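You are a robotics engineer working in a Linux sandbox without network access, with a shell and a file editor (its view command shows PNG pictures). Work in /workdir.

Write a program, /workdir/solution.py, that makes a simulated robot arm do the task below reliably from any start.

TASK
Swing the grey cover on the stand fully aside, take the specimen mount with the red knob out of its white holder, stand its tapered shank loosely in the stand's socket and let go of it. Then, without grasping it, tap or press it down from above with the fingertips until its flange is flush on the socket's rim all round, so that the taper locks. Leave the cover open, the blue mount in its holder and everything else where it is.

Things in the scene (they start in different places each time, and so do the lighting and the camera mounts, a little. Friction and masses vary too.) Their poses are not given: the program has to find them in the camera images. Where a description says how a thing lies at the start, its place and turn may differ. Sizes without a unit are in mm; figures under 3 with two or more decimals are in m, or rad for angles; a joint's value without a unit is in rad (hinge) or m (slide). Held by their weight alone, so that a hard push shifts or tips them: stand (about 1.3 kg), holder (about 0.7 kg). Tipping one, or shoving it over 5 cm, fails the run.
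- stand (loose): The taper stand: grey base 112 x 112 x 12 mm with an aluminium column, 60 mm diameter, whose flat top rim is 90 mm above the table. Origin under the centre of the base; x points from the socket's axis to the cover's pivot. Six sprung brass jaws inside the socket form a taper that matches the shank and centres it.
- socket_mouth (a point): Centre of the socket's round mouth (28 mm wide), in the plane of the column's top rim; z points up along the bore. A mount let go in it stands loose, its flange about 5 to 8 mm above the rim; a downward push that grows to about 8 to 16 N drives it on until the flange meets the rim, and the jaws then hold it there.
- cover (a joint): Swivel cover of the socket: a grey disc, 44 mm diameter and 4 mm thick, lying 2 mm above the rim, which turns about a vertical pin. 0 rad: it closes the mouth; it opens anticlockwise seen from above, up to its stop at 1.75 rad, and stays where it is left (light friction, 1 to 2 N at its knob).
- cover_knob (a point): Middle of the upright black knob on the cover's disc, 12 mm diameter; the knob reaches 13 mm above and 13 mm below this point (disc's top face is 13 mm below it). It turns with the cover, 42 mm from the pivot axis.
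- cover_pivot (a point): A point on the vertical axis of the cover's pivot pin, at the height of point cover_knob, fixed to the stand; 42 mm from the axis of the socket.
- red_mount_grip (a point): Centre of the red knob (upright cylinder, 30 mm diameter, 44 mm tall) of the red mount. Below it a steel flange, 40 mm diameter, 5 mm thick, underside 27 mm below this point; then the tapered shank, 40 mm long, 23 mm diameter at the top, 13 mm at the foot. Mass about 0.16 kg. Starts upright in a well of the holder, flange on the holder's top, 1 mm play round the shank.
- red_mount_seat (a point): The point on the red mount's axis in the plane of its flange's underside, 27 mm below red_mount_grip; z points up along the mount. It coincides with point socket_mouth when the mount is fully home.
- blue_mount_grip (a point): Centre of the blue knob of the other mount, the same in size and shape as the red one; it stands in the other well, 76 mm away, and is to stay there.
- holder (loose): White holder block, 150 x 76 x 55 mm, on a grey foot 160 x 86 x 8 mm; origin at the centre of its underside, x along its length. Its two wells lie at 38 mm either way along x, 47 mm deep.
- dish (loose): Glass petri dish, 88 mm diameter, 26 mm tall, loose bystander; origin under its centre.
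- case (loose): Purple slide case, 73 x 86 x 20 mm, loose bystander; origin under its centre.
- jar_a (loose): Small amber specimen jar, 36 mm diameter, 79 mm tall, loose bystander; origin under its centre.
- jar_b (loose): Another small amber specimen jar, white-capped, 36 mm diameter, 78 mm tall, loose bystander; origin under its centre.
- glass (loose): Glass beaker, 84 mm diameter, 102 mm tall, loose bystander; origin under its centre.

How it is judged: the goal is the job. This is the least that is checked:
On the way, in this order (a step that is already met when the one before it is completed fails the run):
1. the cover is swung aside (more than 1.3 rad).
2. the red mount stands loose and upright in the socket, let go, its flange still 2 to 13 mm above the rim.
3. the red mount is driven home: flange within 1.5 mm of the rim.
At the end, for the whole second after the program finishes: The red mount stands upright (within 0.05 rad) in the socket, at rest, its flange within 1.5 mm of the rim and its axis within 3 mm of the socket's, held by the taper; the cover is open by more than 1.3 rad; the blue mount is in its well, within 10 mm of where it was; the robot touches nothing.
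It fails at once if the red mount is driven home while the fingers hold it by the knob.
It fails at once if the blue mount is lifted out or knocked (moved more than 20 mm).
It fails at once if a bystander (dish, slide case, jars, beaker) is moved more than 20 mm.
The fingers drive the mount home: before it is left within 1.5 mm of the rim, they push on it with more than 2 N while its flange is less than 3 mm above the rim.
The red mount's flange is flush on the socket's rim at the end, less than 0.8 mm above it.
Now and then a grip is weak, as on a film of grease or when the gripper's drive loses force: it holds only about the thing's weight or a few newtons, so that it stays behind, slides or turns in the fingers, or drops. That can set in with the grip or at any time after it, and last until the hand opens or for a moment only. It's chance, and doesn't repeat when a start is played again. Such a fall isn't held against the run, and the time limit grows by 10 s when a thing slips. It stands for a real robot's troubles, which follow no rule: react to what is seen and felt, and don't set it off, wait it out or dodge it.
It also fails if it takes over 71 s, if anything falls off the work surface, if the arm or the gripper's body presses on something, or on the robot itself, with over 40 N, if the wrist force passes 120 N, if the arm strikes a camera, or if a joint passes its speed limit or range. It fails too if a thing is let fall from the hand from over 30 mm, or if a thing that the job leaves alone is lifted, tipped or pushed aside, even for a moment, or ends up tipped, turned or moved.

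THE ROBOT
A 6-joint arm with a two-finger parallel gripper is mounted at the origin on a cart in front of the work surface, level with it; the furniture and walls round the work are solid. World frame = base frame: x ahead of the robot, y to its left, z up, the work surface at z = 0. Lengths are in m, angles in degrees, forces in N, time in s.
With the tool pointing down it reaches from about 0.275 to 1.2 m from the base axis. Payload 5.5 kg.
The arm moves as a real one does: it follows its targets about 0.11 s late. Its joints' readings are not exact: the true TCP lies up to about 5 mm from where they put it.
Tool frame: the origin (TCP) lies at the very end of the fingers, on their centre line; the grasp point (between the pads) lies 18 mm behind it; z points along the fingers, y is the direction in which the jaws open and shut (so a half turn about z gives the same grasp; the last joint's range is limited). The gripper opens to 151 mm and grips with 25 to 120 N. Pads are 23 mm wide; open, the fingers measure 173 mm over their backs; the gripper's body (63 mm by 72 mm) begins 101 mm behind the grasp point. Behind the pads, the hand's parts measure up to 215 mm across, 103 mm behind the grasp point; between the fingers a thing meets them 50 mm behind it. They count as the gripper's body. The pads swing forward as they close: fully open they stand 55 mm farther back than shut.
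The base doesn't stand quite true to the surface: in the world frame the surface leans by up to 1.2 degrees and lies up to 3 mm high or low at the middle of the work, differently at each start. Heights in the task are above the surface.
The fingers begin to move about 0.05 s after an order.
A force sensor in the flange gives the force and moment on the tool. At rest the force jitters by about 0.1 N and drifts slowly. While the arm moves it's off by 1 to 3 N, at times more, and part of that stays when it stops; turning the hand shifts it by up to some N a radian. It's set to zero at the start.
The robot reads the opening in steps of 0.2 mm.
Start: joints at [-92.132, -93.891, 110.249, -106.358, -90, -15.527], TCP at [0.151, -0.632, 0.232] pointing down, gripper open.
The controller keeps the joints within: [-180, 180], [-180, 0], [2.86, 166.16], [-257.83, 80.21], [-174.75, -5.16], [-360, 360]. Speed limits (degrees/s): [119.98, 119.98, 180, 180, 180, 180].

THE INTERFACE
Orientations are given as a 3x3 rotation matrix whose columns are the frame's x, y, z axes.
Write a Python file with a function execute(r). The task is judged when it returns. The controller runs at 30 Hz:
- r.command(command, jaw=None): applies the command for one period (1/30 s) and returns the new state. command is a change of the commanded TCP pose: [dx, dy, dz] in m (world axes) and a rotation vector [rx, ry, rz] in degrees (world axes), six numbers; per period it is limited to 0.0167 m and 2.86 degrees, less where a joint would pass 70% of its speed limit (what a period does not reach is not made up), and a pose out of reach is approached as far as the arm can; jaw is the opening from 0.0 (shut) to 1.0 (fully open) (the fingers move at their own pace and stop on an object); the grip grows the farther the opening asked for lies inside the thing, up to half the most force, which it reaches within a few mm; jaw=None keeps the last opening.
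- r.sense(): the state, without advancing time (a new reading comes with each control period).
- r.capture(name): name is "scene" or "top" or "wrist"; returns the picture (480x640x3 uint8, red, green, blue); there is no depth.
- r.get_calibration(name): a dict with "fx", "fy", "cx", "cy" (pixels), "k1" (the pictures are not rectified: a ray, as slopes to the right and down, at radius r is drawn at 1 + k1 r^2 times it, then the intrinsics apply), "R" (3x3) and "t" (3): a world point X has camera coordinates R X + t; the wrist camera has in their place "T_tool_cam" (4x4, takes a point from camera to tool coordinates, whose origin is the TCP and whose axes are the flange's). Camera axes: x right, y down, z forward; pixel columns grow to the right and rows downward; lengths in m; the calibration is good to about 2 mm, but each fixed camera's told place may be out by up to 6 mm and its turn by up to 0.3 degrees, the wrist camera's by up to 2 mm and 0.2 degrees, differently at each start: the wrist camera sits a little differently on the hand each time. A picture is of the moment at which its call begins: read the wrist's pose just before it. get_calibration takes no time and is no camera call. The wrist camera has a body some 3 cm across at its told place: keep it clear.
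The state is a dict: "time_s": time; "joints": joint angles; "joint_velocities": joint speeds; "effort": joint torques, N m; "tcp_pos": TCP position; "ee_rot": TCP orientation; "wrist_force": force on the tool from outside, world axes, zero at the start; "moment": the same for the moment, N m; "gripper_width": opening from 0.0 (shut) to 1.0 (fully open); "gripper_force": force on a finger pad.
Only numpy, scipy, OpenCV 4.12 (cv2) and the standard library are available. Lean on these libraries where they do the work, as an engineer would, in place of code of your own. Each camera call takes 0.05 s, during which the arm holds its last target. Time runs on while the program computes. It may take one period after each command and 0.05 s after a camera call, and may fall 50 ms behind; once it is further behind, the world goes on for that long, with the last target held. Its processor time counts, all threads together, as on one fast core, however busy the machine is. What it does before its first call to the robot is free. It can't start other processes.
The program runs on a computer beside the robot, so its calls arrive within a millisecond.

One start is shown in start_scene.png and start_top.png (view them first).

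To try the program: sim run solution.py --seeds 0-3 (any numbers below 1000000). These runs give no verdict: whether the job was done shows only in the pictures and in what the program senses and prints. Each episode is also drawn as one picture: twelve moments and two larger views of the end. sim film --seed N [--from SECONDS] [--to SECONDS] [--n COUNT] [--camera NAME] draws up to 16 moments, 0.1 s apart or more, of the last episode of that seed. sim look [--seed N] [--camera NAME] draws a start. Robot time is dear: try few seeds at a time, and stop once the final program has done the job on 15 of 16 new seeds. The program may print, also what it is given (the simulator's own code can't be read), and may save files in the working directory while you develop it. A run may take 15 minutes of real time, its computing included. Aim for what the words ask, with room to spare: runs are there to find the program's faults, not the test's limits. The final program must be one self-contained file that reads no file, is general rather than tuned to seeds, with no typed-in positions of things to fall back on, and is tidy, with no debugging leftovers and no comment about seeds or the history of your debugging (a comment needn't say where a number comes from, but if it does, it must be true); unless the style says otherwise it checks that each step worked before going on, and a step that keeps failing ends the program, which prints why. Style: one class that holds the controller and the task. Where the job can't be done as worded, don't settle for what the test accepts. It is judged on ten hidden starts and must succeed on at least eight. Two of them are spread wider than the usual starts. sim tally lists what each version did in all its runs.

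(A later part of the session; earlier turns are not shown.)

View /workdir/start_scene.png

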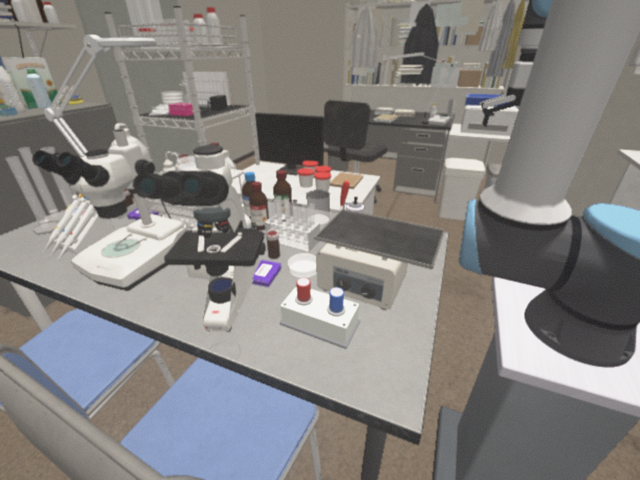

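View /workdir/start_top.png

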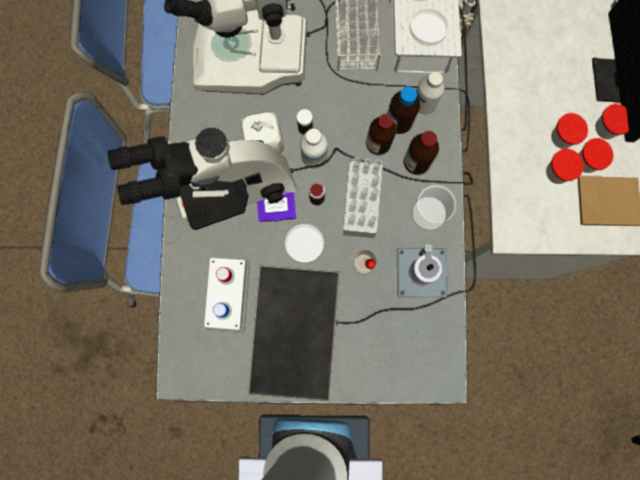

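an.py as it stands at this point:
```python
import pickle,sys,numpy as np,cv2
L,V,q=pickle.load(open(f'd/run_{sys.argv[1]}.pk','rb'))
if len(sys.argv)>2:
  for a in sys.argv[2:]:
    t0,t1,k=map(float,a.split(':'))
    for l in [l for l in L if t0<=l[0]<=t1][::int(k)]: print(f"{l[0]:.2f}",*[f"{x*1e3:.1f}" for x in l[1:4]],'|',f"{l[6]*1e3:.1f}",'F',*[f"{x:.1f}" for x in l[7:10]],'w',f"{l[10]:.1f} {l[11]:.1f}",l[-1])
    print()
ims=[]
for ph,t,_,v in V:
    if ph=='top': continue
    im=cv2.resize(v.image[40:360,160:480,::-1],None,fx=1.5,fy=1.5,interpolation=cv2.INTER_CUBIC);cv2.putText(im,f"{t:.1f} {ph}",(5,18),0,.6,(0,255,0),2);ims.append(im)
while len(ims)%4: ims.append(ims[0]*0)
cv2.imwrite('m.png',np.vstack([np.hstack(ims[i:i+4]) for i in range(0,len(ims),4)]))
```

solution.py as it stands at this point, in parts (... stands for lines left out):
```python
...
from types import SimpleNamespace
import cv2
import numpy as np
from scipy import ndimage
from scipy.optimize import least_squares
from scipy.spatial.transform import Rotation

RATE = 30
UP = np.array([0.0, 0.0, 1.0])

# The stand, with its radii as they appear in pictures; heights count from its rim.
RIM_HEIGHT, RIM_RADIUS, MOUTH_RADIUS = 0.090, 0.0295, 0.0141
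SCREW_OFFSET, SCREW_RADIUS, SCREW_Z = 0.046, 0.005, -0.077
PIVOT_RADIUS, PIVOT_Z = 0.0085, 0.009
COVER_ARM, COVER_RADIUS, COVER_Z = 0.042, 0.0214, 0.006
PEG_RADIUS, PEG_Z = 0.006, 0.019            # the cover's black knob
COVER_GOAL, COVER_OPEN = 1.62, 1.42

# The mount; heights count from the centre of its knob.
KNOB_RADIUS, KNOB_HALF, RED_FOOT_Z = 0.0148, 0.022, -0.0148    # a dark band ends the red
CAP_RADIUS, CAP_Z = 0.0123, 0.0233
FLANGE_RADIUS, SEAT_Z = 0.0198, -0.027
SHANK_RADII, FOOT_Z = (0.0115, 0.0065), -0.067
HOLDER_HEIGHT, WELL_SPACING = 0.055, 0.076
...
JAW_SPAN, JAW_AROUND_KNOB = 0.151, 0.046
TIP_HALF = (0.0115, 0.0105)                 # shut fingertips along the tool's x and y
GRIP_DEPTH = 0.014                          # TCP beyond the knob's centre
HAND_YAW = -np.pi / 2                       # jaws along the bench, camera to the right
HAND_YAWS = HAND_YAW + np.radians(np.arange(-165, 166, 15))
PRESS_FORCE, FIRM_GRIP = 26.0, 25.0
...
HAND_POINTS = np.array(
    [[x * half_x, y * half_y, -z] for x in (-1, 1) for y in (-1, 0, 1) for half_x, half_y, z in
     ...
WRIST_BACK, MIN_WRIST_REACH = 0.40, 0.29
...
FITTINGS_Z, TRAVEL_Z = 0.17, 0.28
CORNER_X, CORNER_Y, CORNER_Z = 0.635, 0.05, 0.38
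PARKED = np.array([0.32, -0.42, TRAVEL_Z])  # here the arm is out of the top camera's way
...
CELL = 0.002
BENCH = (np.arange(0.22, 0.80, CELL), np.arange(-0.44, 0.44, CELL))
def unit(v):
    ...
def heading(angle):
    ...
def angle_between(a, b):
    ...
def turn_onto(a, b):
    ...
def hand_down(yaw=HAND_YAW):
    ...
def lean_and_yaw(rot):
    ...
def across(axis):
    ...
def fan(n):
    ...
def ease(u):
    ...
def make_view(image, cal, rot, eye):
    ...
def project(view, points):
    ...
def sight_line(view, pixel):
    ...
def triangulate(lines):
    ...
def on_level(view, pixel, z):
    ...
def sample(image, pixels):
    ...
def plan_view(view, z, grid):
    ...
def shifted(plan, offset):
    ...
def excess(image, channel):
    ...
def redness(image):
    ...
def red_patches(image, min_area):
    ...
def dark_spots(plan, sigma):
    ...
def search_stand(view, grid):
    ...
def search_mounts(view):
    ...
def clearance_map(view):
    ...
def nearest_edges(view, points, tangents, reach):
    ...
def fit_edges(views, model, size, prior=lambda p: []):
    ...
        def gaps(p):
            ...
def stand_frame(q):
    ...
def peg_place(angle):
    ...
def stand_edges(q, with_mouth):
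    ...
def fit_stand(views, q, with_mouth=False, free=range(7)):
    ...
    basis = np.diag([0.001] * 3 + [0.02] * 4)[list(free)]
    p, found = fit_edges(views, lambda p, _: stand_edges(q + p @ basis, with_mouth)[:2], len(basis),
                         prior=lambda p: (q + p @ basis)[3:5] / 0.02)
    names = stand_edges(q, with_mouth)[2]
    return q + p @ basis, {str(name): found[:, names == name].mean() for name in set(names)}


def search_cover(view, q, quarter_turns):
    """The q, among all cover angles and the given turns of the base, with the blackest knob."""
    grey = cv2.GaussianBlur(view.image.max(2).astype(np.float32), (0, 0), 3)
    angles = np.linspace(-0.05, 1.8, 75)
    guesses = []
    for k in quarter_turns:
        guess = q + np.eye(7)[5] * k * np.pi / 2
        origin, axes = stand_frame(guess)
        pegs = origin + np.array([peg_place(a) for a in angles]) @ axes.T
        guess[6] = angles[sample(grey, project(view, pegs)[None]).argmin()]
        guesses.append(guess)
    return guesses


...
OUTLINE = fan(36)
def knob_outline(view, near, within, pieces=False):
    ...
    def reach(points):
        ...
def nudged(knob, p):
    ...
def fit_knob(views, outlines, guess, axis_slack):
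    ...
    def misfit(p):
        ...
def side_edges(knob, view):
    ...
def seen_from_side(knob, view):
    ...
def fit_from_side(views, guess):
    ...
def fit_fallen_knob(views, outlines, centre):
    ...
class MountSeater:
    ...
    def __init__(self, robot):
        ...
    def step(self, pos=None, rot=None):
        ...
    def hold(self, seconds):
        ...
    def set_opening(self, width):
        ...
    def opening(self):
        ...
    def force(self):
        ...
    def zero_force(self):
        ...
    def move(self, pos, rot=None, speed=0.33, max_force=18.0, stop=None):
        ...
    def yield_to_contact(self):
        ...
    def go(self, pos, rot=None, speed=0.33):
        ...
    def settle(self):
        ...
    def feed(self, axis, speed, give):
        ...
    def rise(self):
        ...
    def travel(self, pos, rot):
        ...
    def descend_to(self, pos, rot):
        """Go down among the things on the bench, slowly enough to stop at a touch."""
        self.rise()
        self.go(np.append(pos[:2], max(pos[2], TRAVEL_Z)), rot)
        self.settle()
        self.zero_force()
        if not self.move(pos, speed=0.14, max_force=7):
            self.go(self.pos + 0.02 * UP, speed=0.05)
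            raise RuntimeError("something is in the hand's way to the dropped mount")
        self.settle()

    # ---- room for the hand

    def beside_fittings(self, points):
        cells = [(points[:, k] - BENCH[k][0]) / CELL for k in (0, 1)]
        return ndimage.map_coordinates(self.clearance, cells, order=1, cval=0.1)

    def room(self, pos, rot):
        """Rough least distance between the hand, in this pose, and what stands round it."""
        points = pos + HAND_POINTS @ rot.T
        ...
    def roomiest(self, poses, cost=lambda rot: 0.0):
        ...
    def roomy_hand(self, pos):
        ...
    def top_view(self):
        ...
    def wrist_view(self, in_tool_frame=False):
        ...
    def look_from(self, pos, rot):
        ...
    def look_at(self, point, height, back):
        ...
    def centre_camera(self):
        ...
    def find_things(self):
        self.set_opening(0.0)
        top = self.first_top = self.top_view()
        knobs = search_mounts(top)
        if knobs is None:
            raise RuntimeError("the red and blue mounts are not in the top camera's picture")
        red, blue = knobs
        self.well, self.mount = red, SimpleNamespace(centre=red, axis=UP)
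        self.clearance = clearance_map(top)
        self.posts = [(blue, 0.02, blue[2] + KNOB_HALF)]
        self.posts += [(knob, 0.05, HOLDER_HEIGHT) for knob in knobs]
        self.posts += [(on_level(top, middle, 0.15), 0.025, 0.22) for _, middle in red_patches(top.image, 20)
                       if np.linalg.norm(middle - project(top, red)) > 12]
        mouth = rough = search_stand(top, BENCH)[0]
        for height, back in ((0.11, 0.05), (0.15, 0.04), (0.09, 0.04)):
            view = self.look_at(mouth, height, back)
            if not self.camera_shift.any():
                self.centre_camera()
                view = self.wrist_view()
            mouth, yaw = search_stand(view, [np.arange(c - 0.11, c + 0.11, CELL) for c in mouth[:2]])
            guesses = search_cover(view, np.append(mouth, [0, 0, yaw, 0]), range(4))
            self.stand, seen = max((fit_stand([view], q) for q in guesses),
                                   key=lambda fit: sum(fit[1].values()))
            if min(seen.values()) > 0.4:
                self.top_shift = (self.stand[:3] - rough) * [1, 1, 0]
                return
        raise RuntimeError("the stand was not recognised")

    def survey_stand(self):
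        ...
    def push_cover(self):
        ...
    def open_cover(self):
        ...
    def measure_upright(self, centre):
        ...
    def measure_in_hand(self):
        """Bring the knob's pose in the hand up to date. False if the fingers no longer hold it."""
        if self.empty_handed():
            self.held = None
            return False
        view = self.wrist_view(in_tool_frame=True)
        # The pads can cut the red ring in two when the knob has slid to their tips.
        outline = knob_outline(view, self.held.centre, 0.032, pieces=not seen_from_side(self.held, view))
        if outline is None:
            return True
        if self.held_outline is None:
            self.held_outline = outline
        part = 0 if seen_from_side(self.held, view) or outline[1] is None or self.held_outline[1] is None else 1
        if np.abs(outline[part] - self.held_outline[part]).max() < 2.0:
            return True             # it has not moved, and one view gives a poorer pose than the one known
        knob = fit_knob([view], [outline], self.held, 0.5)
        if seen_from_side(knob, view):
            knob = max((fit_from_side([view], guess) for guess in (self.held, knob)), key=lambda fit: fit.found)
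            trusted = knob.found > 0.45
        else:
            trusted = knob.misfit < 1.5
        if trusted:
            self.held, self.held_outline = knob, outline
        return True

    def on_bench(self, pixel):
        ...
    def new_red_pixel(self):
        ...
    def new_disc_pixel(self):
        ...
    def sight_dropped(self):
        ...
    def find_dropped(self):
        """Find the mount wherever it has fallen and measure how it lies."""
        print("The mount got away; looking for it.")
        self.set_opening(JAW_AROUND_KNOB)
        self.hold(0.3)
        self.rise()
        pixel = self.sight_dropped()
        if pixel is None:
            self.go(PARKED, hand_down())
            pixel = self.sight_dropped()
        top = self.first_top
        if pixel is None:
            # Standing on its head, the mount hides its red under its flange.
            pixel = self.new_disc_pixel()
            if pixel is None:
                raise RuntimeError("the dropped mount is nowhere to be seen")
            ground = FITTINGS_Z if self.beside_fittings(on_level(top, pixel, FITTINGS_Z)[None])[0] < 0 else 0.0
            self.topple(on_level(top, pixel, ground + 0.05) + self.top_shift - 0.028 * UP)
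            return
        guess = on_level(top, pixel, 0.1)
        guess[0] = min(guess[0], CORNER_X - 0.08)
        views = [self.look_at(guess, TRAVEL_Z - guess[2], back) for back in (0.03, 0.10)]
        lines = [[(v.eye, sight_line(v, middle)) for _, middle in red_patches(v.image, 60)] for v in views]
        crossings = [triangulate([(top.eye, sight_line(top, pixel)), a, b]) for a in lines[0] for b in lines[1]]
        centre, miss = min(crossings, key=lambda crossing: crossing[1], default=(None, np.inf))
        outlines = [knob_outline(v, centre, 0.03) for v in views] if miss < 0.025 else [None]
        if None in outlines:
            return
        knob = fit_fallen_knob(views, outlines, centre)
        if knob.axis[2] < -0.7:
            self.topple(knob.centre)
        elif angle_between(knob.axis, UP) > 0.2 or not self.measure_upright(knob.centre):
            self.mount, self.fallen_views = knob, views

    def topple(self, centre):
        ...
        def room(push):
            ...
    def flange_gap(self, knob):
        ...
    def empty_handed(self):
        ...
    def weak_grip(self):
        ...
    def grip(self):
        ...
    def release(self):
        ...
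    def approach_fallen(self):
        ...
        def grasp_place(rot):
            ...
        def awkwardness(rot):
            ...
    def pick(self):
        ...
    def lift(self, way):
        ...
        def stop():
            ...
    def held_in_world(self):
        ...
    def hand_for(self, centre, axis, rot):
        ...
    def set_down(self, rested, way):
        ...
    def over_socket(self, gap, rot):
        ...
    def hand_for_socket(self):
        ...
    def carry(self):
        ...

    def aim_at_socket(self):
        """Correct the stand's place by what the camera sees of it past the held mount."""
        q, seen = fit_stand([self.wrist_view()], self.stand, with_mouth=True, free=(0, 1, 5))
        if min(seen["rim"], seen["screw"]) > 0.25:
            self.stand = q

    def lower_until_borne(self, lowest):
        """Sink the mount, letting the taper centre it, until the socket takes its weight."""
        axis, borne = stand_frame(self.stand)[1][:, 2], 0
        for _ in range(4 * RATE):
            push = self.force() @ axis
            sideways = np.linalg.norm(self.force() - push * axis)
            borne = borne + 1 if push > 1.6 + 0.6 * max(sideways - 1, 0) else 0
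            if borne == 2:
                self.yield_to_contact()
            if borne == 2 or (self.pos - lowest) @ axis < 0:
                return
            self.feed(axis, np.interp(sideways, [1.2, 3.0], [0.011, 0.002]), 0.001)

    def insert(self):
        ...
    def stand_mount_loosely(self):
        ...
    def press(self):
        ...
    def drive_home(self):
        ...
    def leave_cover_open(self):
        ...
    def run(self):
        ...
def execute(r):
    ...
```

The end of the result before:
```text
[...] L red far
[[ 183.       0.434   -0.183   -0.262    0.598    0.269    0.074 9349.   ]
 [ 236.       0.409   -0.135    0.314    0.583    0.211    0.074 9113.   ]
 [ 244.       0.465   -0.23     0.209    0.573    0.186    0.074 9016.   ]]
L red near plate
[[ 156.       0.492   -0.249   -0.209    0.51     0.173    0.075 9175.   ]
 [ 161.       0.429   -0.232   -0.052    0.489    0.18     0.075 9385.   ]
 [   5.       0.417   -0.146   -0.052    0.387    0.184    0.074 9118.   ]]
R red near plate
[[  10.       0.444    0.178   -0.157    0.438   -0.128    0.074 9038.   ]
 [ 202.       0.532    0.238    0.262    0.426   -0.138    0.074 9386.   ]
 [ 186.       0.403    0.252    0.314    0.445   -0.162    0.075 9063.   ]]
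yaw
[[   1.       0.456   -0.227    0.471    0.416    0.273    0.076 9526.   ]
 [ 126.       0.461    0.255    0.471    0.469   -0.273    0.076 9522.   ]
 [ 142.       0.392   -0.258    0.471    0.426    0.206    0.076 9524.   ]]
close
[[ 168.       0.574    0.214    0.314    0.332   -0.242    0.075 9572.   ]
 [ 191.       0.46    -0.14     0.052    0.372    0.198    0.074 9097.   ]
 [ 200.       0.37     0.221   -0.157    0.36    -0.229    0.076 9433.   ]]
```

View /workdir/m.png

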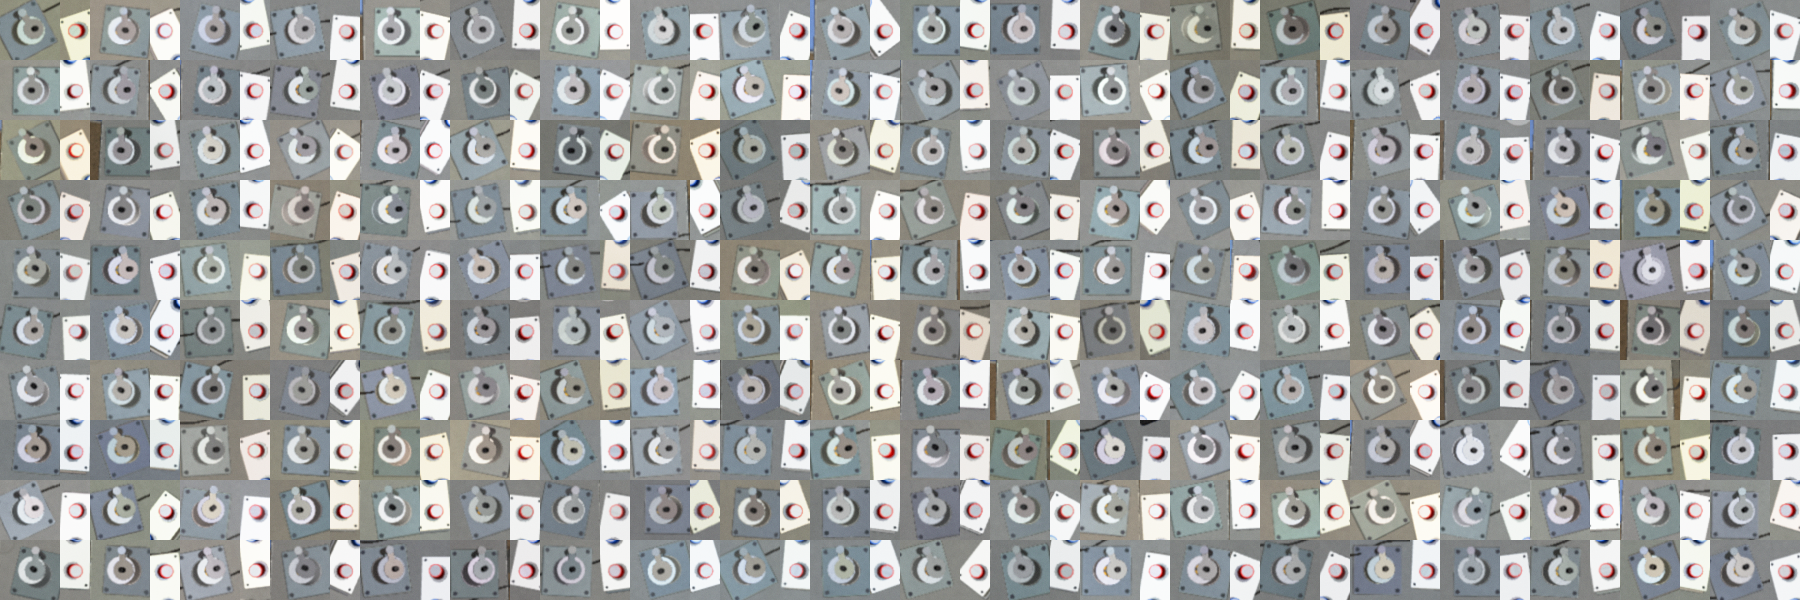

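```bash
cd /workdir; cat solution.py devtail.py > dev.py; F="measure_in_hand\|aim_at\|drawn\|printed\|grip F\|lift F\|flange_gap F0.0 inf"; sim run dev.py --seeds 181,168,183,236,21 | grep -v "$F"; cat solution.py devtail.py hook_weak.py > devw.py; sim run devw.py --seeds 18 | grep -v "drawn\|printed"; (cat solution.py devtail.py hook_drop.py; echo "WHEN=lambda s:0.95") > devd.py;  sim run devd.py --seeds 4,12 | grep -v "$F"
```

```text
seed 181: ran (44.23 s, 1.8 s of it while the program computed)
  peaks (forces smoothed over 0.04 s; joint_speed as a share of its limit): {'wrist_N': 24.57, 'joint_speed': 0.54}
      7.6 find_things F2.9  [588.  176.6  92. ] [-0.006 -0.012  0.196  0.019] {'cover': 0.9, 'pivot': 1.0, 'rim': 0.94, 'screw': 1.0} shift 1.9
     13.7 push_cover F2.6  
     15.4 survey_stand F2.7  [588.  176.6  91.2] [-0.004 -0.01   0.197  1.615] {'cover': 0.91, 'mouth': 1.0, 'pivot': 1.0, 'rim': 1.0, 'screw': 0.77} shift 1.9
     19.7 measure_upright F4.1 True c=[ 442.  -185.3   84.8] a=[-0.009  0.004  1.   ] m=0.17
     23.3 pick F15.0 True 
       socket hand  att [-0.   -0.02  0.   -3.14]
     26.8 carry F7.7 True 
       socket hand  att [-0.   -0.02  0.   -3.14]
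     30.6 lower_until_borne F2.7  
     30.8 flange_gap F0.0 0.007876998177843545 
     33.6 measure_upright F3.9 True c=[587.6 176.6 124.8] a=[-0.01   0.004  1.   ] m=0.23
     33.6 insert F7.8  
     33.6 flange_gap F0.0 0.006608041977310632 
     37.9 press F25.2 True 
     39.6 measure_upright F2.7 True c=[587.6 176.6 118.7] a=[-0.01   0.004  1.   ] m=0.25
     39.6 flange_gap F0.0 0.0004946149184457422 
     42.9 leave_cover_open F5.6  
    The mount is home and the cover is open.
    tag 588_176
seed 168: ran (43.63 s, 1.87 s of it while the program computed)
  peaks (forces smoothed over 0.04 s; joint_speed as a share of its limit): {'wrist_N': 24.96, 'joint_speed': 0.4}
      7.8 find_things F2.5  [572.5 219.1  96.2] [0.018 0.    0.351 0.322] {'cover': 0.9, 'pivot': 1.0, 'rim': 0.73, 'screw': 1.0} shift -1.3
     13.4 push_cover F2.6  
     15.1 survey_stand F2.4  [572.4 219.3  95.6] [0.018 0.001 0.35  1.62 ] {'cover': 0.9, 'mouth': 1.0, 'pivot': 1.0, 'rim': 1.0, 'screw': 0.77} shift -1.3
     19.9 measure_upright F3.1 True c=[ 342.8 -247.    80.5] a=[ 0.001 -0.018  1.   ] m=0.20
     23.6 pick F15.2 True 
       socket hand  att [ 0.02  0.01  0.   -3.14]
     26.6 carry F4.4 True 
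       socket hand  att [ 0.02  0.01  0.   -3.14]
     30.4 lower_until_borne F2.8  
     30.5 flange_gap F0.0 0.007785564328993569 
     33.4 measure_upright F3.8 True c=[571.9 219.7 128.2] a=[ 0.001 -0.018  1.   ] m=0.22
     33.4 insert F4.4  
     33.4 flange_gap F0.0 0.00566729461111813 
     37.3 press F25.7 True 
     39.0 measure_upright F2.5 True c=[571.8 219.8 121.7] a=[ 0.001 -0.018  1.   ] m=0.19
     39.0 flange_gap F0.0 -0.0008777727862920552 
     42.3 leave_cover_open F3.4  
    The mount is home and the cover is open.
    tag 572_220
seed 183: ran (39.78 s, 2.05 s of it while the program computed)
  peaks (forces smoothed over 0.04 s; joint_speed as a share of its limit): {'wrist_N': 25.15, 'joint_speed': 0.5}
      6.1 find_things F2.4  [ 446.2 -180.9   92.9] [ 0.008  0.012 -0.191  0.193] {'cover': 0.9, 'pivot': 1.0, 'rim': 0.85, 'screw': 1.0} shift 1.3
     11.8 push_cover F2.6  
     13.6 survey_stand F3.3  [ 446.1 -180.7   92.4] [ 0.008  0.013 -0.192  1.627] {'cover': 0.68, 'mouth': 1.0, 'pivot': 1.0, 'rim': 1.0, 'screw': 0.8} shift 1.3
     18.1 measure_upright F3.3 True c=[594.9 284.8  87.6] a=[ 0.013 -0.008  1.   ] m=0.23
     21.7 pick F14.7 True 
       socket hand  att [ 0.02  0.01  0.   -1.57]
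     24.5 carry F4.0 True 
       socket hand  att [ 0.02  0.01  0.   -1.57]
     28.4 lower_until_borne F2.2  
     28.6 flange_gap F0.0 0.005240039740462657 
     31.5 measure_upright F4.3 True c=[ 446.1 -181.5  126.4] a=[ 0.013 -0.008  1.   ] m=0.14
     31.5 insert F4.8  
     31.5 flange_gap F0.0 0.0069859857720249935 
     35.8 press F25.8 True 
     37.6 measure_upright F2.3 True c=[ 446.  -181.3  120. ] a=[ 0.013 -0.008  1.   ] m=0.16
     37.6 flange_gap F0.0 0.0005657423445647706 
     38.4 leave_cover_open F2.1  
    The mount is home and the cover is open.
    tag 446_-181
seed 236: ran (38.51 s, 1.01 s of it while the program computed)
  peaks (forces smoothed over 0.04 s; joint_speed as a share of its limit): {'wrist_N': 26.2, 'joint_speed': 0.6}
      5.1 find_things F2.9  [ 408.6 -137.4   90.5] [ 0.008 -0.012  0.296  0.212] {'cover': 0.78, 'pivot': 1.0, 'rim': 0.9, 'screw': 1.0} shift -0.7
     10.9 push_cover F3.5  
     12.6 survey_stand F2.3  [ 408.6 -137.2   90. ] [ 0.007 -0.01   0.296  1.614] {'cover': 0.9, 'mouth': 1.0, 'pivot': 0.88, 'rim': 1.0, 'screw': 0.77} shift -0.7
     16.8 measure_upright F4.0 True c=[591.4 218.3  85.8] a=[-0.01  -0.007  1.   ] m=0.24
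     20.4 pick F14.7 True 
       socket hand  att [-0.   -0.01  0.   -1.31]
     23.2 carry F4.9 True 
       socket hand  att [-0.   -0.01  0.   -1.31]
     27.0 lower_until_borne F1.8  
     27.2 flange_gap F0.0 0.005511691494303926 
     30.1 measure_upright F2.9 True c=[ 408.1 -137.8  123.6] a=[-0.01  -0.007  1.   ] m=0.10
     30.1 insert F4.5  
     30.1 flange_gap F0.0 0.006640425723176938 
     34.5 press F26.8 True 
     36.3 measure_upright F3.1 True c=[ 408.1 -137.7  117.2] a=[-0.01  -0.007  1.   ] m=0.10
     36.3 flange_gap F0.0 0.0001911884617845746 
     37.1 leave_cover_open F2.2  
    The mount is home and the cover is open.
    tag 408_-137
seed 21: ran (40.22 s, 1.38 s of it while the program computed)
  peaks (forces smoothed over 0.04 s; joint_speed as a share of its limit): {'wrist_N': 24.85, 'joint_speed': 0.42}
      7.1 find_things F2.4  [516.9 198.6  92.5] [-0.01   0.017 -0.185  0.07 ] {'cover': 0.65, 'pivot': 1.0, 'rim': 0.94, 'screw': 1.0} shift 0.0
     13.1 push_cover F2.7  
     14.8 survey_stand F2.3  [516.7 198.8  91.7] [-0.011  0.018 -0.186  1.626] {'cover': 0.91, 'mouth': 1.0, 'pivot': 1.0, 'rim': 0.99, 'screw': 0.77} shift 0.0
     19.2 measure_upright F3.7 True c=[ 411.2 -230.    91.1] a=[0.018 0.011 1.   ] m=0.08
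     22.7 pick F16.6 True 
       socket hand  att [-0.    0.02  0.   -1.57]
     25.4 carry F4.1 True 
       socket hand  att [-0.    0.02  0.   -1.57]
     29.2 lower_until_borne F2.8  
     29.4 flange_gap F0.0 0.008296155013632626 
     32.2 measure_upright F3.7 True c=[517.1 199.  125.2] a=[0.018 0.01  1.   ] m=0.16
     32.2 insert F3.7  
     32.2 flange_gap F0.0 0.006512226585782327 
     36.4 press F25.6 True 
     38.0 measure_upright F2.2 True c=[517.  198.8 119. ] a=[0.018 0.01  1.   ] m=0.13
     38.0 flange_gap F0.0 0.0003411594569391059 
     38.9 leave_cover_open F2.7  
    The mount is home and the cover is open.
    tag 517_199
5 run
seed 18: ran (38.96 s, 1.16 s of it while the program computed)
  peaks (forces smoothed over 0.04 s; joint_speed as a share of its limit): {'wrist_N': 26.93, 'joint_speed': 0.46}
      5.0 find_things F2.6  [ 400.7 -205.2   89.5] [-0.001 -0.017 -0.193  0.22 ] {'cover': 0.88, 'pivot': 1.0, 'rim': 0.81, 'screw': 1.0} shift -0.0
     10.8 push_cover F2.6  
     12.5 survey_stand F2.2  [ 400.7 -204.8   89.2] [-0.002 -0.015 -0.193  1.615] {'cover': 0.93, 'mouth': 1.0, 'pivot': 1.0, 'rim': 1.0, 'screw': 0.81} shift -0.0
     17.1 measure_upright F5.7 True c=[513.7 288.8  84.3] a=[-0.016  0.002  1.   ] m=0.24
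     19.2 grip F15.1 True 
     19.2 measure_in_hand F0.0 True c=[  0.   0. -14.] a=[ 0.012  0.    -1.   ] m=0.00
     19.8 measure_in_hand F0.0 True c=[  0.   0. -14.] a=[ 0.012  0.    -1.   ] m=0.00
     20.7 measure_in_hand F0.0 True c=[  0.   0. -14.] a=[ 0.012  0.    -1.   ] m=0.00
     20.7 lift F6.6 True 
     20.7 pick F15.1 True 
       socket hand  att [-0.01 -0.02  0.   -1.57]
    WEAK
     23.7 carry F8.2 True 
     24.2 aim_at_socket F0.0  [ 400.4 -205.    89.2] {'cover': 0.82, 'mouth': 0.59, 'pivot': 1.0, 'rim': 0.73, 'screw': 0.59}
     24.3 measure_in_hand F0.0 True c=[-0.8  0.3 17.1] a=[ 0.038 -0.008 -0.999] m=0.69
       socket hand  att [-0.04 -0.02  0.   -1.57]
     25.1 measure_in_hand F0.0 True c=[-0.8  0.3 17.1] a=[ 0.038 -0.008 -0.999] m=0.69
     27.4 lower_until_borne F2.7  
     27.6 measure_in_hand F0.0 True c=[-0.8  0.3 17.1] a=[ 0.038 -0.008 -0.999] m=0.69
     27.6 flange_gap F0.0 0.007674265483484908 
     30.4 measure_upright F4.9 True c=[ 400.1 -205.3  123.6] a=[-0.015  0.002  1.   ] m=0.16
     30.4 insert F4.9  
     30.4 flange_gap F0.0 0.007448492982232431 
     35.0 press F27.9 True 
     36.8 measure_upright F2.7 True c=[ 400.2 -205.3  117.5] a=[-0.015  0.002  1.   ] m=0.15
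     36.8 flange_gap F0.0 0.0013092501973657866 
     37.6 leave_cover_open F2.0  
    The mount is home and the cover is open.
    tag 400_-205
1 run
seed 4: ran (45.33 s, 0.85 s of it while the program computed)
  peaks (forces smoothed over 0.04 s; joint_speed as a share of its limit): {'wrist_N': 8.54, 'joint_speed': 0.44}
      6.5 find_things F2.8  [500.7 186.   92.4] [-0.005  0.007 -0.191  0.317] {'cover': 0.85, 'pivot': 1.0, 'rim': 0.73, 'screw': 1.0} shift 0.2
     12.1 push_cover F2.7  
     13.8 survey_stand F2.7  [500.5 186.   91.7] [-0.005  0.009 -0.192  1.636] {'cover': 0.9, 'mouth': 1.0, 'pivot': 1.0, 'rim': 1.0, 'screw': 0.8} shift 0.2
     18.3 measure_upright F4.6 True c=[ 545.5 -241.5   85.9] a=[0.009 0.005 1.   ] m=0.11
     21.9 pick F16.7 True 
       socket hand  att [-0.    0.01  0.   -1.57]
    DROP at [0.5184 0.021  0.28  ]
     23.2 carry F3.4 False 
    The mount got away; looking for it.
     23.9 sight_dropped F1.6  
     26.7 sight_dropped F3.0 [254.  398.5] 
     30.4 find_dropped F7.7  None
    The mount got away; looking for it.
     31.1 sight_dropped F2.4 [254.  398.5] 
     32.6 find_dropped F4.0  None
    The mount got away; looking for it.
     33.3 sight_dropped F2.3 [254.  398.5] 
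     34.9 find_dropped F4.8  None
    The mount got away; looking for it.
     35.6 sight_dropped F2.3 [254.  398.5] 
     37.2 find_dropped F4.4  None
    The mount got away; looking for it.
     37.9 sight_dropped F2.4 [254.  398.5] 
     39.4 find_dropped F4.3  None
    The mount got away; looking for it.
     40.1 sight_dropped F2.4 [254.  398.5] 
     41.7 find_dropped F4.2  None
    The mount got away; looking for it.
     42.4 sight_dropped F2.0 [254.  398.5] 
     44.0 find_dropped F4.1  None
    Giving up: the mount could not be stood loosely in the socket
    tag 501_186
seed 12: ran (52.33 s, 1.82 s of it while the program computed)
  peaks (forces smoothed over 0.04 s; joint_speed as a share of its limit): {'wrist_N': 12.43, 'joint_speed': 0.47}
      4.8 find_things F2.9  [ 477.8 -245.6   93.6] [-0.015 -0.013 -0.12   0.314] {'cover': 0.93, 'pivot': 1.0, 'rim': 0.73, 'screw': 1.0} shift 0.5
     10.5 push_cover F2.3  
     12.3 survey_stand F1.9  [ 477.7 -245.4   93. ] [-0.013 -0.013 -0.12   1.623] {'cover': 0.9, 'mouth': 1.0, 'pivot': 1.0, 'rim': 1.0, 'screw': 0.78} shift 0.5
     16.6 measure_upright F3.7 True c=[413.7 227.1  78.8] a=[-0.013  0.013  1.   ] m=0.23
     20.3 pick F18.4 True 
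       socket hand  att [-0.02 -0.01  0.   -1.57]
    DROP at [ 0.4473 -0.0249  0.28  ]
     21.6 carry F3.2 False 
    The mount got away; looking for it.
     22.3 sight_dropped F1.3  
     24.4 sight_dropped F2.2 [345. 330.] 
     28.0 find_dropped F7.7  c=[448.4 -83.1  19.3] a=[-0.377  0.925  0.041] m=0.00
     32.0 approach_fallen F3.9 [ 0.4507 -0.0821  0.0143] c=[449.2 -82.7  18.2] a=[-0.359  0.931 -0.06 ] m=0.00 att [ 0.15 -0.37  0.   -1.2 ]
     36.4 pick F15.4 True 
       socket hand  att [ 1.18 -1.13  0.   -2.32]
     40.5 carry F4.4 True 
       socket hand  att [ 1.18 -1.13  0.   -2.32]
     43.0 lower_until_borne F10.4  
     43.2 flange_gap F0.0 0.029598902353160258 
    The shank did not go in; trying again.
       socket hand  att [ 1.18 -1.13  0.   -2.32]
     46.5 lower_until_borne F10.8  
     46.7 flange_gap F0.0 0.029615163436815063 
    The shank did not go in; trying again.
       socket hand  att [ 1.18 -1.13  0.   -2.32]
     50.0 lower_until_borne F11.4  
     50.2 flange_gap F0.0 0.02957111932188424 
    The shank did not go in; trying again.
    Giving up: the shank does not go into the socket
    tag 478_-245
2 run
```

```bash
cd /workdir; python3 an.py 478_-245 42:43.2:2; python3 - <<'E'
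import pickle,cv2,numpy as np
def W(t): return [v[3].image for v in pickle.load(open(f'd/run_{t}.pk','rb'))[1]]
a=W('501_186')[-3:];w=W('478_-245');b=[w[-4],w[-2],w[-1]]
cv2.imwrite('m.png',np.vstack([np.hstack(a),np.hstack(b)])[...,::-1])
E
```

View /workdir/m.png

```text
42.02 479.8 -241.5 160.0 | 155.7 F -0.6 -0.4 0.1 w 25.2 61.2 insert
42.08 479.8 -241.6 157.2 | 152.7 F -0.5 -0.2 -0.5 w 25.2 61.2 insert
42.15 479.9 -241.6 154.2 | 149.8 F -0.2 0.2 4.3 w 25.2 61.2 insert
42.22 479.8 -241.4 152.2 | 154.2 F -1.1 1.8 -2.7 w 25.2 60.9 insert
42.28 479.8 -241.4 153.3 | 154.2 F -1.0 1.2 0.1 w 25.2 60.9 insert
42.35 479.8 -241.5 153.9 | 153.6 F -1.0 1.3 0.4 w 25.2 61.0 lower_until_borne
42.42 479.8 -241.4 153.7 | 153.0 F -0.9 1.3 0.5 w 25.2 61.0 lower_until_borne
42.48 479.7 -241.4 153.3 | 152.4 F -0.8 1.1 0.3 w 25.2 61.0 lower_until_borne
42.55 479.7 -241.3 152.7 | 151.8 F -0.9 1.2 0.5 w 25.2 61.0 lower_until_borne
42.62 479.7 -241.2 152.1 | 151.1 F -0.6 1.0 0.1 w 25.2 61.0 lower_until_borne
42.68 479.6 -241.2 151.4 | 150.4 F -0.3 0.7 0.1 w 25.2 61.1 lower_until_borne
42.75 479.6 -241.1 150.7 | 149.6 F -0.9 0.5 0.2 w 25.2 61.1 lower_until_borne
42.82 479.6 -241.1 150.0 | 148.9 F -0.6 0.4 2.1 w 25.2 61.1 lower_until_borne
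42.88 479.5 -241.0 149.5 | 149.7 F 0.1 0.2 10.4 w 25.2 61.1 lower_until_borne
42.95 479.5 -240.9 149.6 | 149.7 F -0.0 0.2 7.4 w 25.2 61.2 lower_until_borne
43.02 479.5 -240.9 149.7 | 149.7 F -0.2 0.1 4.9 w 25.2 61.2 insert
43.08 479.5 -241.0 149.8 | 149.7 F -0.3 0.1 4.1 w 25.2 61.2 insert
43.20 479.5 -240.9 149.8 | 150.0 F -0.4 0.4 3.8 w 25.2 61.2 insert
```

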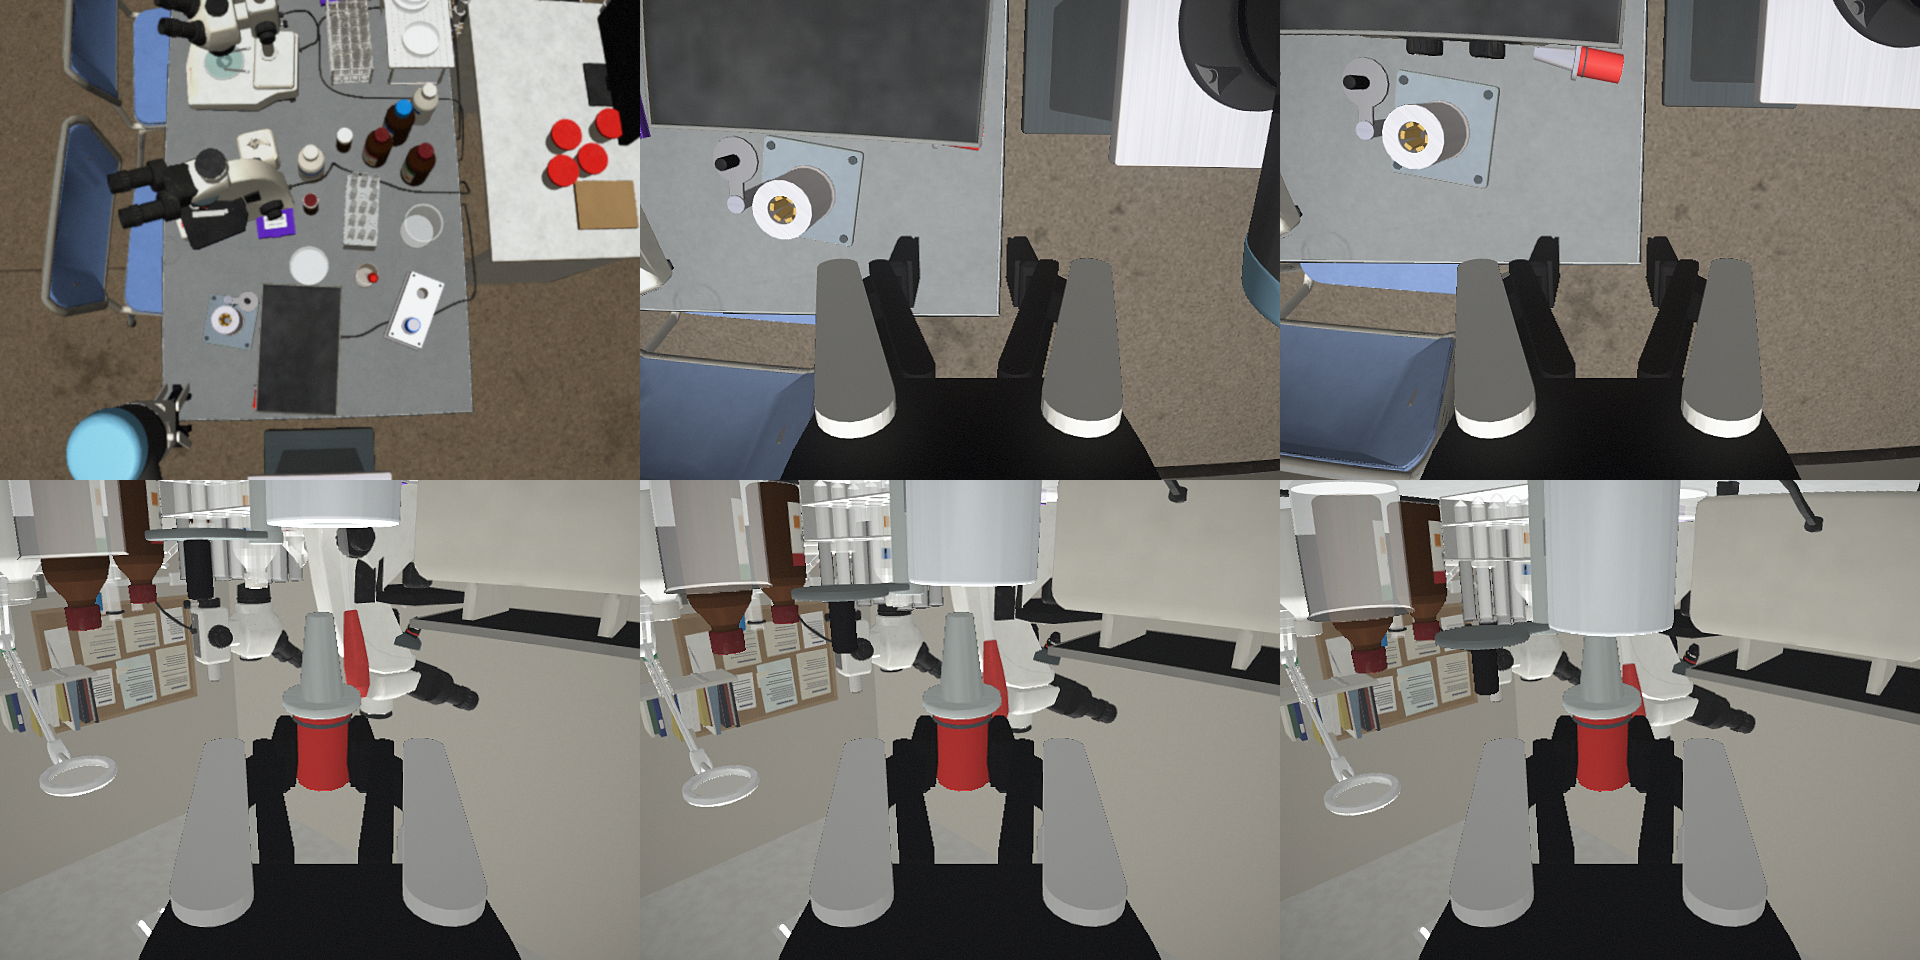

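```bash
cd /workdir; cp d/run_478_-245.pk d/keep12.pk; python3 - <<'E'
s=open('solution.py').read()
def rep(a,b):
    global s
    assert s.count(a)==1,(s.count(a),a)
    s=s.replace(a,b)
def between(a,b,new):
    global s
    i=s.index(a);j=s.index(b,i);s=s[:i]+new+s[j:]
rep("def search_cover(",'''def fit_column(view, q):
    """Correct the place in q by the sides of the column, for a view that sees the rim edge-on."""
    origin, axes = stand_frame(q)
    up = axes[:, 2]
    side = unit(np.cross(up, origin - view.eye))
    spine = origin - np.linspace(0.003, 0.035, 20)[:, None] * up
    points, tangents = np.vstack([spine + COLUMN_RADIUS * side, spine - COLUMN_RADIUS * side]), np.tile(up, (40, 1))
    fits = []
    for start in np.outer(np.linspace(-0.006, 0.006, 5), side):
        p, found = fit_edges([view], lambda p, _: (points + start + 0.001 * np.append(p, 0), tangents), 2,
                             prior=lambda p: p / 10)
        fits.append((found.mean(), start + 0.001 * np.append(p, 0)))
    found, shift = max(fits, key=lambda fit: fit[0] - 10 * np.linalg.norm(fit[1]))
    return q + np.append(shift, np.zeros(4)) if found > 0.7 else q


def search_cover(''')
rep("PIVOT_RADIUS, PIVOT_Z = 0.0085, 0.009","COLUMN_RADIUS, PIVOT_RADIUS, PIVOT_Z = 0.0297, 0.0085, 0.009")
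between("        q, seen = fit_stand([self.wrist_view()]","    def lower_until_borne",'''        view = self.wrist_view()
        if angle_between(view.eye - self.stand[:3], UP) > 1.15:
            self.stand = fit_column(view, self.stand)
            return
        q, seen = fit_stand([view], self.stand, with_mouth=True, free=(0, 1, 5))
        if min(seen["rim"], seen["screw"]) > 0.25:
            self.stand = q

''')
rep("""            self.held_outline = outline
        part""","""            self.held_outline = outline
            if angle_between(self.held.axis, view.eye - self.held.centre) > 1.35:   # all of its edges show
                knob = fit_from_side([view], self.held)
                self.held = knob if knob.found > 0.7 else self.held
        part""")
rep("""            self.settle()
            self.aim_at_socket()
            if not self.measure_in_hand():
                return
            rot = self.hand_for_socket()
            self.go(*self.over_socket(0.05, rot))
            self.settle()
            self.zero_force()
            if not self.measure_in_hand():
                return
            self.move(*self.over_socket(0.018, rot)""","""            self.settle()
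            if not self.measure_in_hand():
                return
            rot = self.hand_for_socket()
            self.go(*self.over_socket(0.058, rot))
            self.settle()
            self.aim_at_socket()
            if not self.measure_in_hand():
                return
            self.zero_force()
            self.go(*self.over_socket(0.045, rot))
            self.move(*self.over_socket(0.018, rot)""")
rep("""        guess[0] = min(guess[0], CORNER_X - 0.08)
        views = [self.look_at(guess, TRAVEL_Z - guess[2], back) for back in (0.03, 0.10)]
""","""        back = 0.09 if guess[1] > 0 else 0.03       # the camera keeps to the mount's side of the fittings
        x = np.clip(guess[0], 0.36, CORNER_X - 0.12)
        views = [self.look_at(np.array([x + dx, guess[1], 0]), TRAVEL_Z, back) for dx in (0.04, -0.04)]
""")
open('solution.py','w').write(s)
E
cat > t8.py <<'E'
import pickle
from solution import *
np.set_printoptions(precision=4,suppress=True,linewidth=170)
L,V,q=pickle.load(open('d/keep12.pk','rb'))
R=None
rot=Rotation.from_rotvec([1.18,-1.13,0]).as_matrix()@hand_down(-2.32)
for ph,t,tool,v in V:
    if ph=='aim_at_socket': print('aim',(fit_column(v,q)-q)[:3]*1e3, 'side',unit(np.cross(UP,q[:3]-v.eye)));A=v
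    if ph=='measure_in_hand' and t>33:
        print(round(t,1),fit_from_side([v],SimpleNamespace(centre=np.array([0,0,-.005]),axis=np.array([-.998,0,.06]))))
        if t>40:
            l=min(L,key=lambda l:abs(l[0]-t));l0=min(L,key=lambda l:abs(l[0]-40.9))
            w=SimpleNamespace(**vars(A));w.image=v.image;w.eye=A.eye+np.array(l[1:4])-l0[1:4];print('     col',(fit_column(w,q)-q)[:3]*1e3)
E
python3 t8.py
```

```text
34.6 namespace(centre=array([-0.0009,  0.0001, -0.0025]), axis=array([-0.9899,  0.0176,  0.1406]), found=np.float64(0.9791666666666666))
35.1 namespace(centre=array([-0.001 ,  0.0002, -0.0018]), axis=array([-0.9906,  0.0225,  0.1352]), found=np.float64(0.96875))
36.4 namespace(centre=array([-0.001 , -0.    , -0.0021]), axis=array([-0.9908,  0.0198,  0.1335]), found=np.float64(0.96875))
aim [-4.3786  2.0551 -0.0554] side [-0.7262  0.6875  0.    ]
40.7 namespace(centre=array([ 0.0034,  0.0006, -0.0106]), axis=array([-0.9805,  0.0223,  0.1952]), found=np.float64(0.7395833333333334))
     col [-4.3367  2.2301 -0.1108]
41.5 namespace(centre=array([-0.0007,  0.0002, -0.0023]), axis=array([-0.9892,  0.028 ,  0.1439]), found=np.float64(0.9479166666666666))
     col [-4.2226  2.3202 -0.1108]
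43.1 namespace(centre=array([-0.0001,  0.0003, -0.0037]), axis=array([-0.9886,  0.0253,  0.1484]), found=np.float64(0.8020833333333334))
     col [-4.1552  2.3821 -0.0554]
aim [-4.2082  2.1879 -0.1108] side [-0.7265  0.6871  0.    ]
44.2 namespace(centre=array([ 0.0001,  0.0004, -0.0039]), axis=array([-0.9874,  0.0315,  0.1553]), found=np.float64(0.84375))
     col [-4.3572  2.0992 -0.0554]
45.0 namespace(centre=array([-0.0007,  0.0002, -0.0022]), axis=array([-0.989 ,  0.0281,  0.1451]), found=np.float64(0.9375))
     col [-4.2229  2.1638 -0.1108]
46.6 namespace(centre=array([ 0.0002,  0.0004, -0.0041]), axis=array([-0.9875,  0.0298,  0.1549]), found=np.float64(0.8125))
     col [-4.1334  2.2652 -0.0554]
aim [-4.2201  2.1704 -0.1108] side [-0.7265  0.6871  0.    ]
47.7 namespace(centre=array([ 0.0037,  0.0007, -0.0114]), axis=array([-0.9796,  0.0219,  0.1999]), found=np.float64(0.7708333333333334))
     col [-4.3762  2.0614 -0.0554]
48.5 namespace(centre=array([-0.0009,  0.0003, -0.0017]), axis=array([-0.9896,  0.0286,  0.1409]), found=np.float64(0.96875))
     col [-4.2463  2.1437 -0.1108]
50.1 namespace(centre=array([ 0.0002,  0.0004, -0.0043]), axis=array([-0.9874,  0.0298,  0.1555]), found=np.float64(0.8229166666666666))
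     col [-4.1833  2.2351 -0.1108]
```

```bash
cd /workdir; sed -i 's/self.held = knob if knob.found > 0.7 else/self.held = knob if knob.found > 0.85 else/' solution.py; awk 'length>120' solution.py; F="measure_in_hand\|drawn\|printed\|grip F\|lift F\|flange_gap F0.0 inf\|find_things\|push_cover\|survey"; (cat solution.py devtail.py hook_drop.py; echo "WHEN=lambda s:0.95 if s.stand[1]<0 else 0.7") > devd.py;  sim run devd.py --seeds 12,14,17 | grep -v "$F"
```

```text
seed 12: ran (60.36 s, 1.96 s of it while the program computed)
  peaks (forces smoothed over 0.04 s; joint_speed as a share of its limit): {'wrist_N': 26.32, 'joint_speed': 0.47}
     16.7 measure_upright F3.8 True c=[413.7 227.1  78.9] a=[-0.013  0.014  1.   ] m=0.23
     20.5 pick F18.4 True 
       socket hand  att [-0.02 -0.01  0.   -1.57]
    DROP at [ 0.4473 -0.0249  0.28  ]
     21.8 carry F3.3 False 
    The mount got away; looking for it.
     22.5 sight_dropped F1.3  
     24.6 sight_dropped F2.9 [349.5 334. ] 
     28.1 find_dropped F7.9  c=[443.9 -94.1  15. ] a=[ 0.155  0.98  -0.128] m=0.00
     31.5 approach_fallen F2.9 [ 0.4406 -0.0943  0.0069] c=[440.6 -94.3  20.9] a=[ 0.135  0.979 -0.155] m=0.00 att [ 0.    0.    0.   -1.73]
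     37.2 pick F22.4 True 
       socket hand  att [ 1.65 -0.41  0.   -1.8 ]
     40.9 carry F3.5 True 
       socket hand  att [ 1.65 -0.41  0.   -1.8 ]
     41.6 aim_at_socket F0.0  [ 474.5 -247.3   93. ] {'cover': 0.89, 'mouth': 1.0, 'pivot': 1.0, 'rim': 1.0, 'screw': 0.78}
     45.1 lower_until_borne F9.2  
     45.3 flange_gap F0.0 0.00635229329978509 
     52.0 measure_upright F3.8 True c=[ 477.2 -246.6  125.7] a=[-0.013  0.014  1.   ] m=0.15
     52.0 insert F9.2  
     52.0 flange_gap F0.0 0.0057216451016388606 
     56.3 press F27.0 True 
     58.1 measure_upright F2.3 True c=[ 477.3 -246.7  120.8] a=[-0.013  0.014  1.   ] m=0.15
     58.1 flange_gap F0.0 0.0007913340287413749 
     59.0 leave_cover_open F2.2  
    The mount is home and the cover is open.
    tag 474_-247
seed 14: ran (25.84 s, 1.24 s of it while the program computed)
  peaks (forces smoothed over 0.04 s; joint_speed as a share of its limit): {'wrist_N': 9.56, 'joint_speed': 0.61}
     16.7 measure_upright F3.0 True c=[477.9 207.   78.5] a=[-0.011  0.013  1.   ] m=0.14
     20.4 pick F18.1 True 
       socket hand  att [-0.02 -0.01  0.   -1.05]
    DROP at [ 0.4649 -0.0575  0.28  ]
     21.8 carry F3.5 False 
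    The mount got away; looking for it.
     22.4 sight_dropped F1.1  
     24.4 sight_dropped F1.4  
    Giving up: the dropped mount is nowhere to be seen
    tag 459_-205
seed 17: ran (28.84 s, 1.88 s of it while the program computed)
  peaks (forces smoothed over 0.04 s; joint_speed as a share of its limit): {'wrist_N': 8.17, 'joint_speed': 0.45}
     19.4 measure_upright F4.2 True c=[ 443.3 -205.3   81.5] a=[-0.004 -0.014  1.   ] m=0.29
     23.1 pick F15.4 True 
       socket hand  att [ 0.01 -0.    0.   -1.57]
    DROP at [ 0.4699 -0.0287  0.28  ]
     24.1 carry F4.3 False 
    The mount got away; looking for it.
     25.2 sight_dropped F1.3 [358. 301.] 
     27.4 find_dropped F5.4  c=[499.2 -94.   15.2] a=[ 0.662  0.74  -0.117] m=0.00
    Giving up: the dropped mount lies where the hand has no room to grasp it
    tag 513_256
3 run
```

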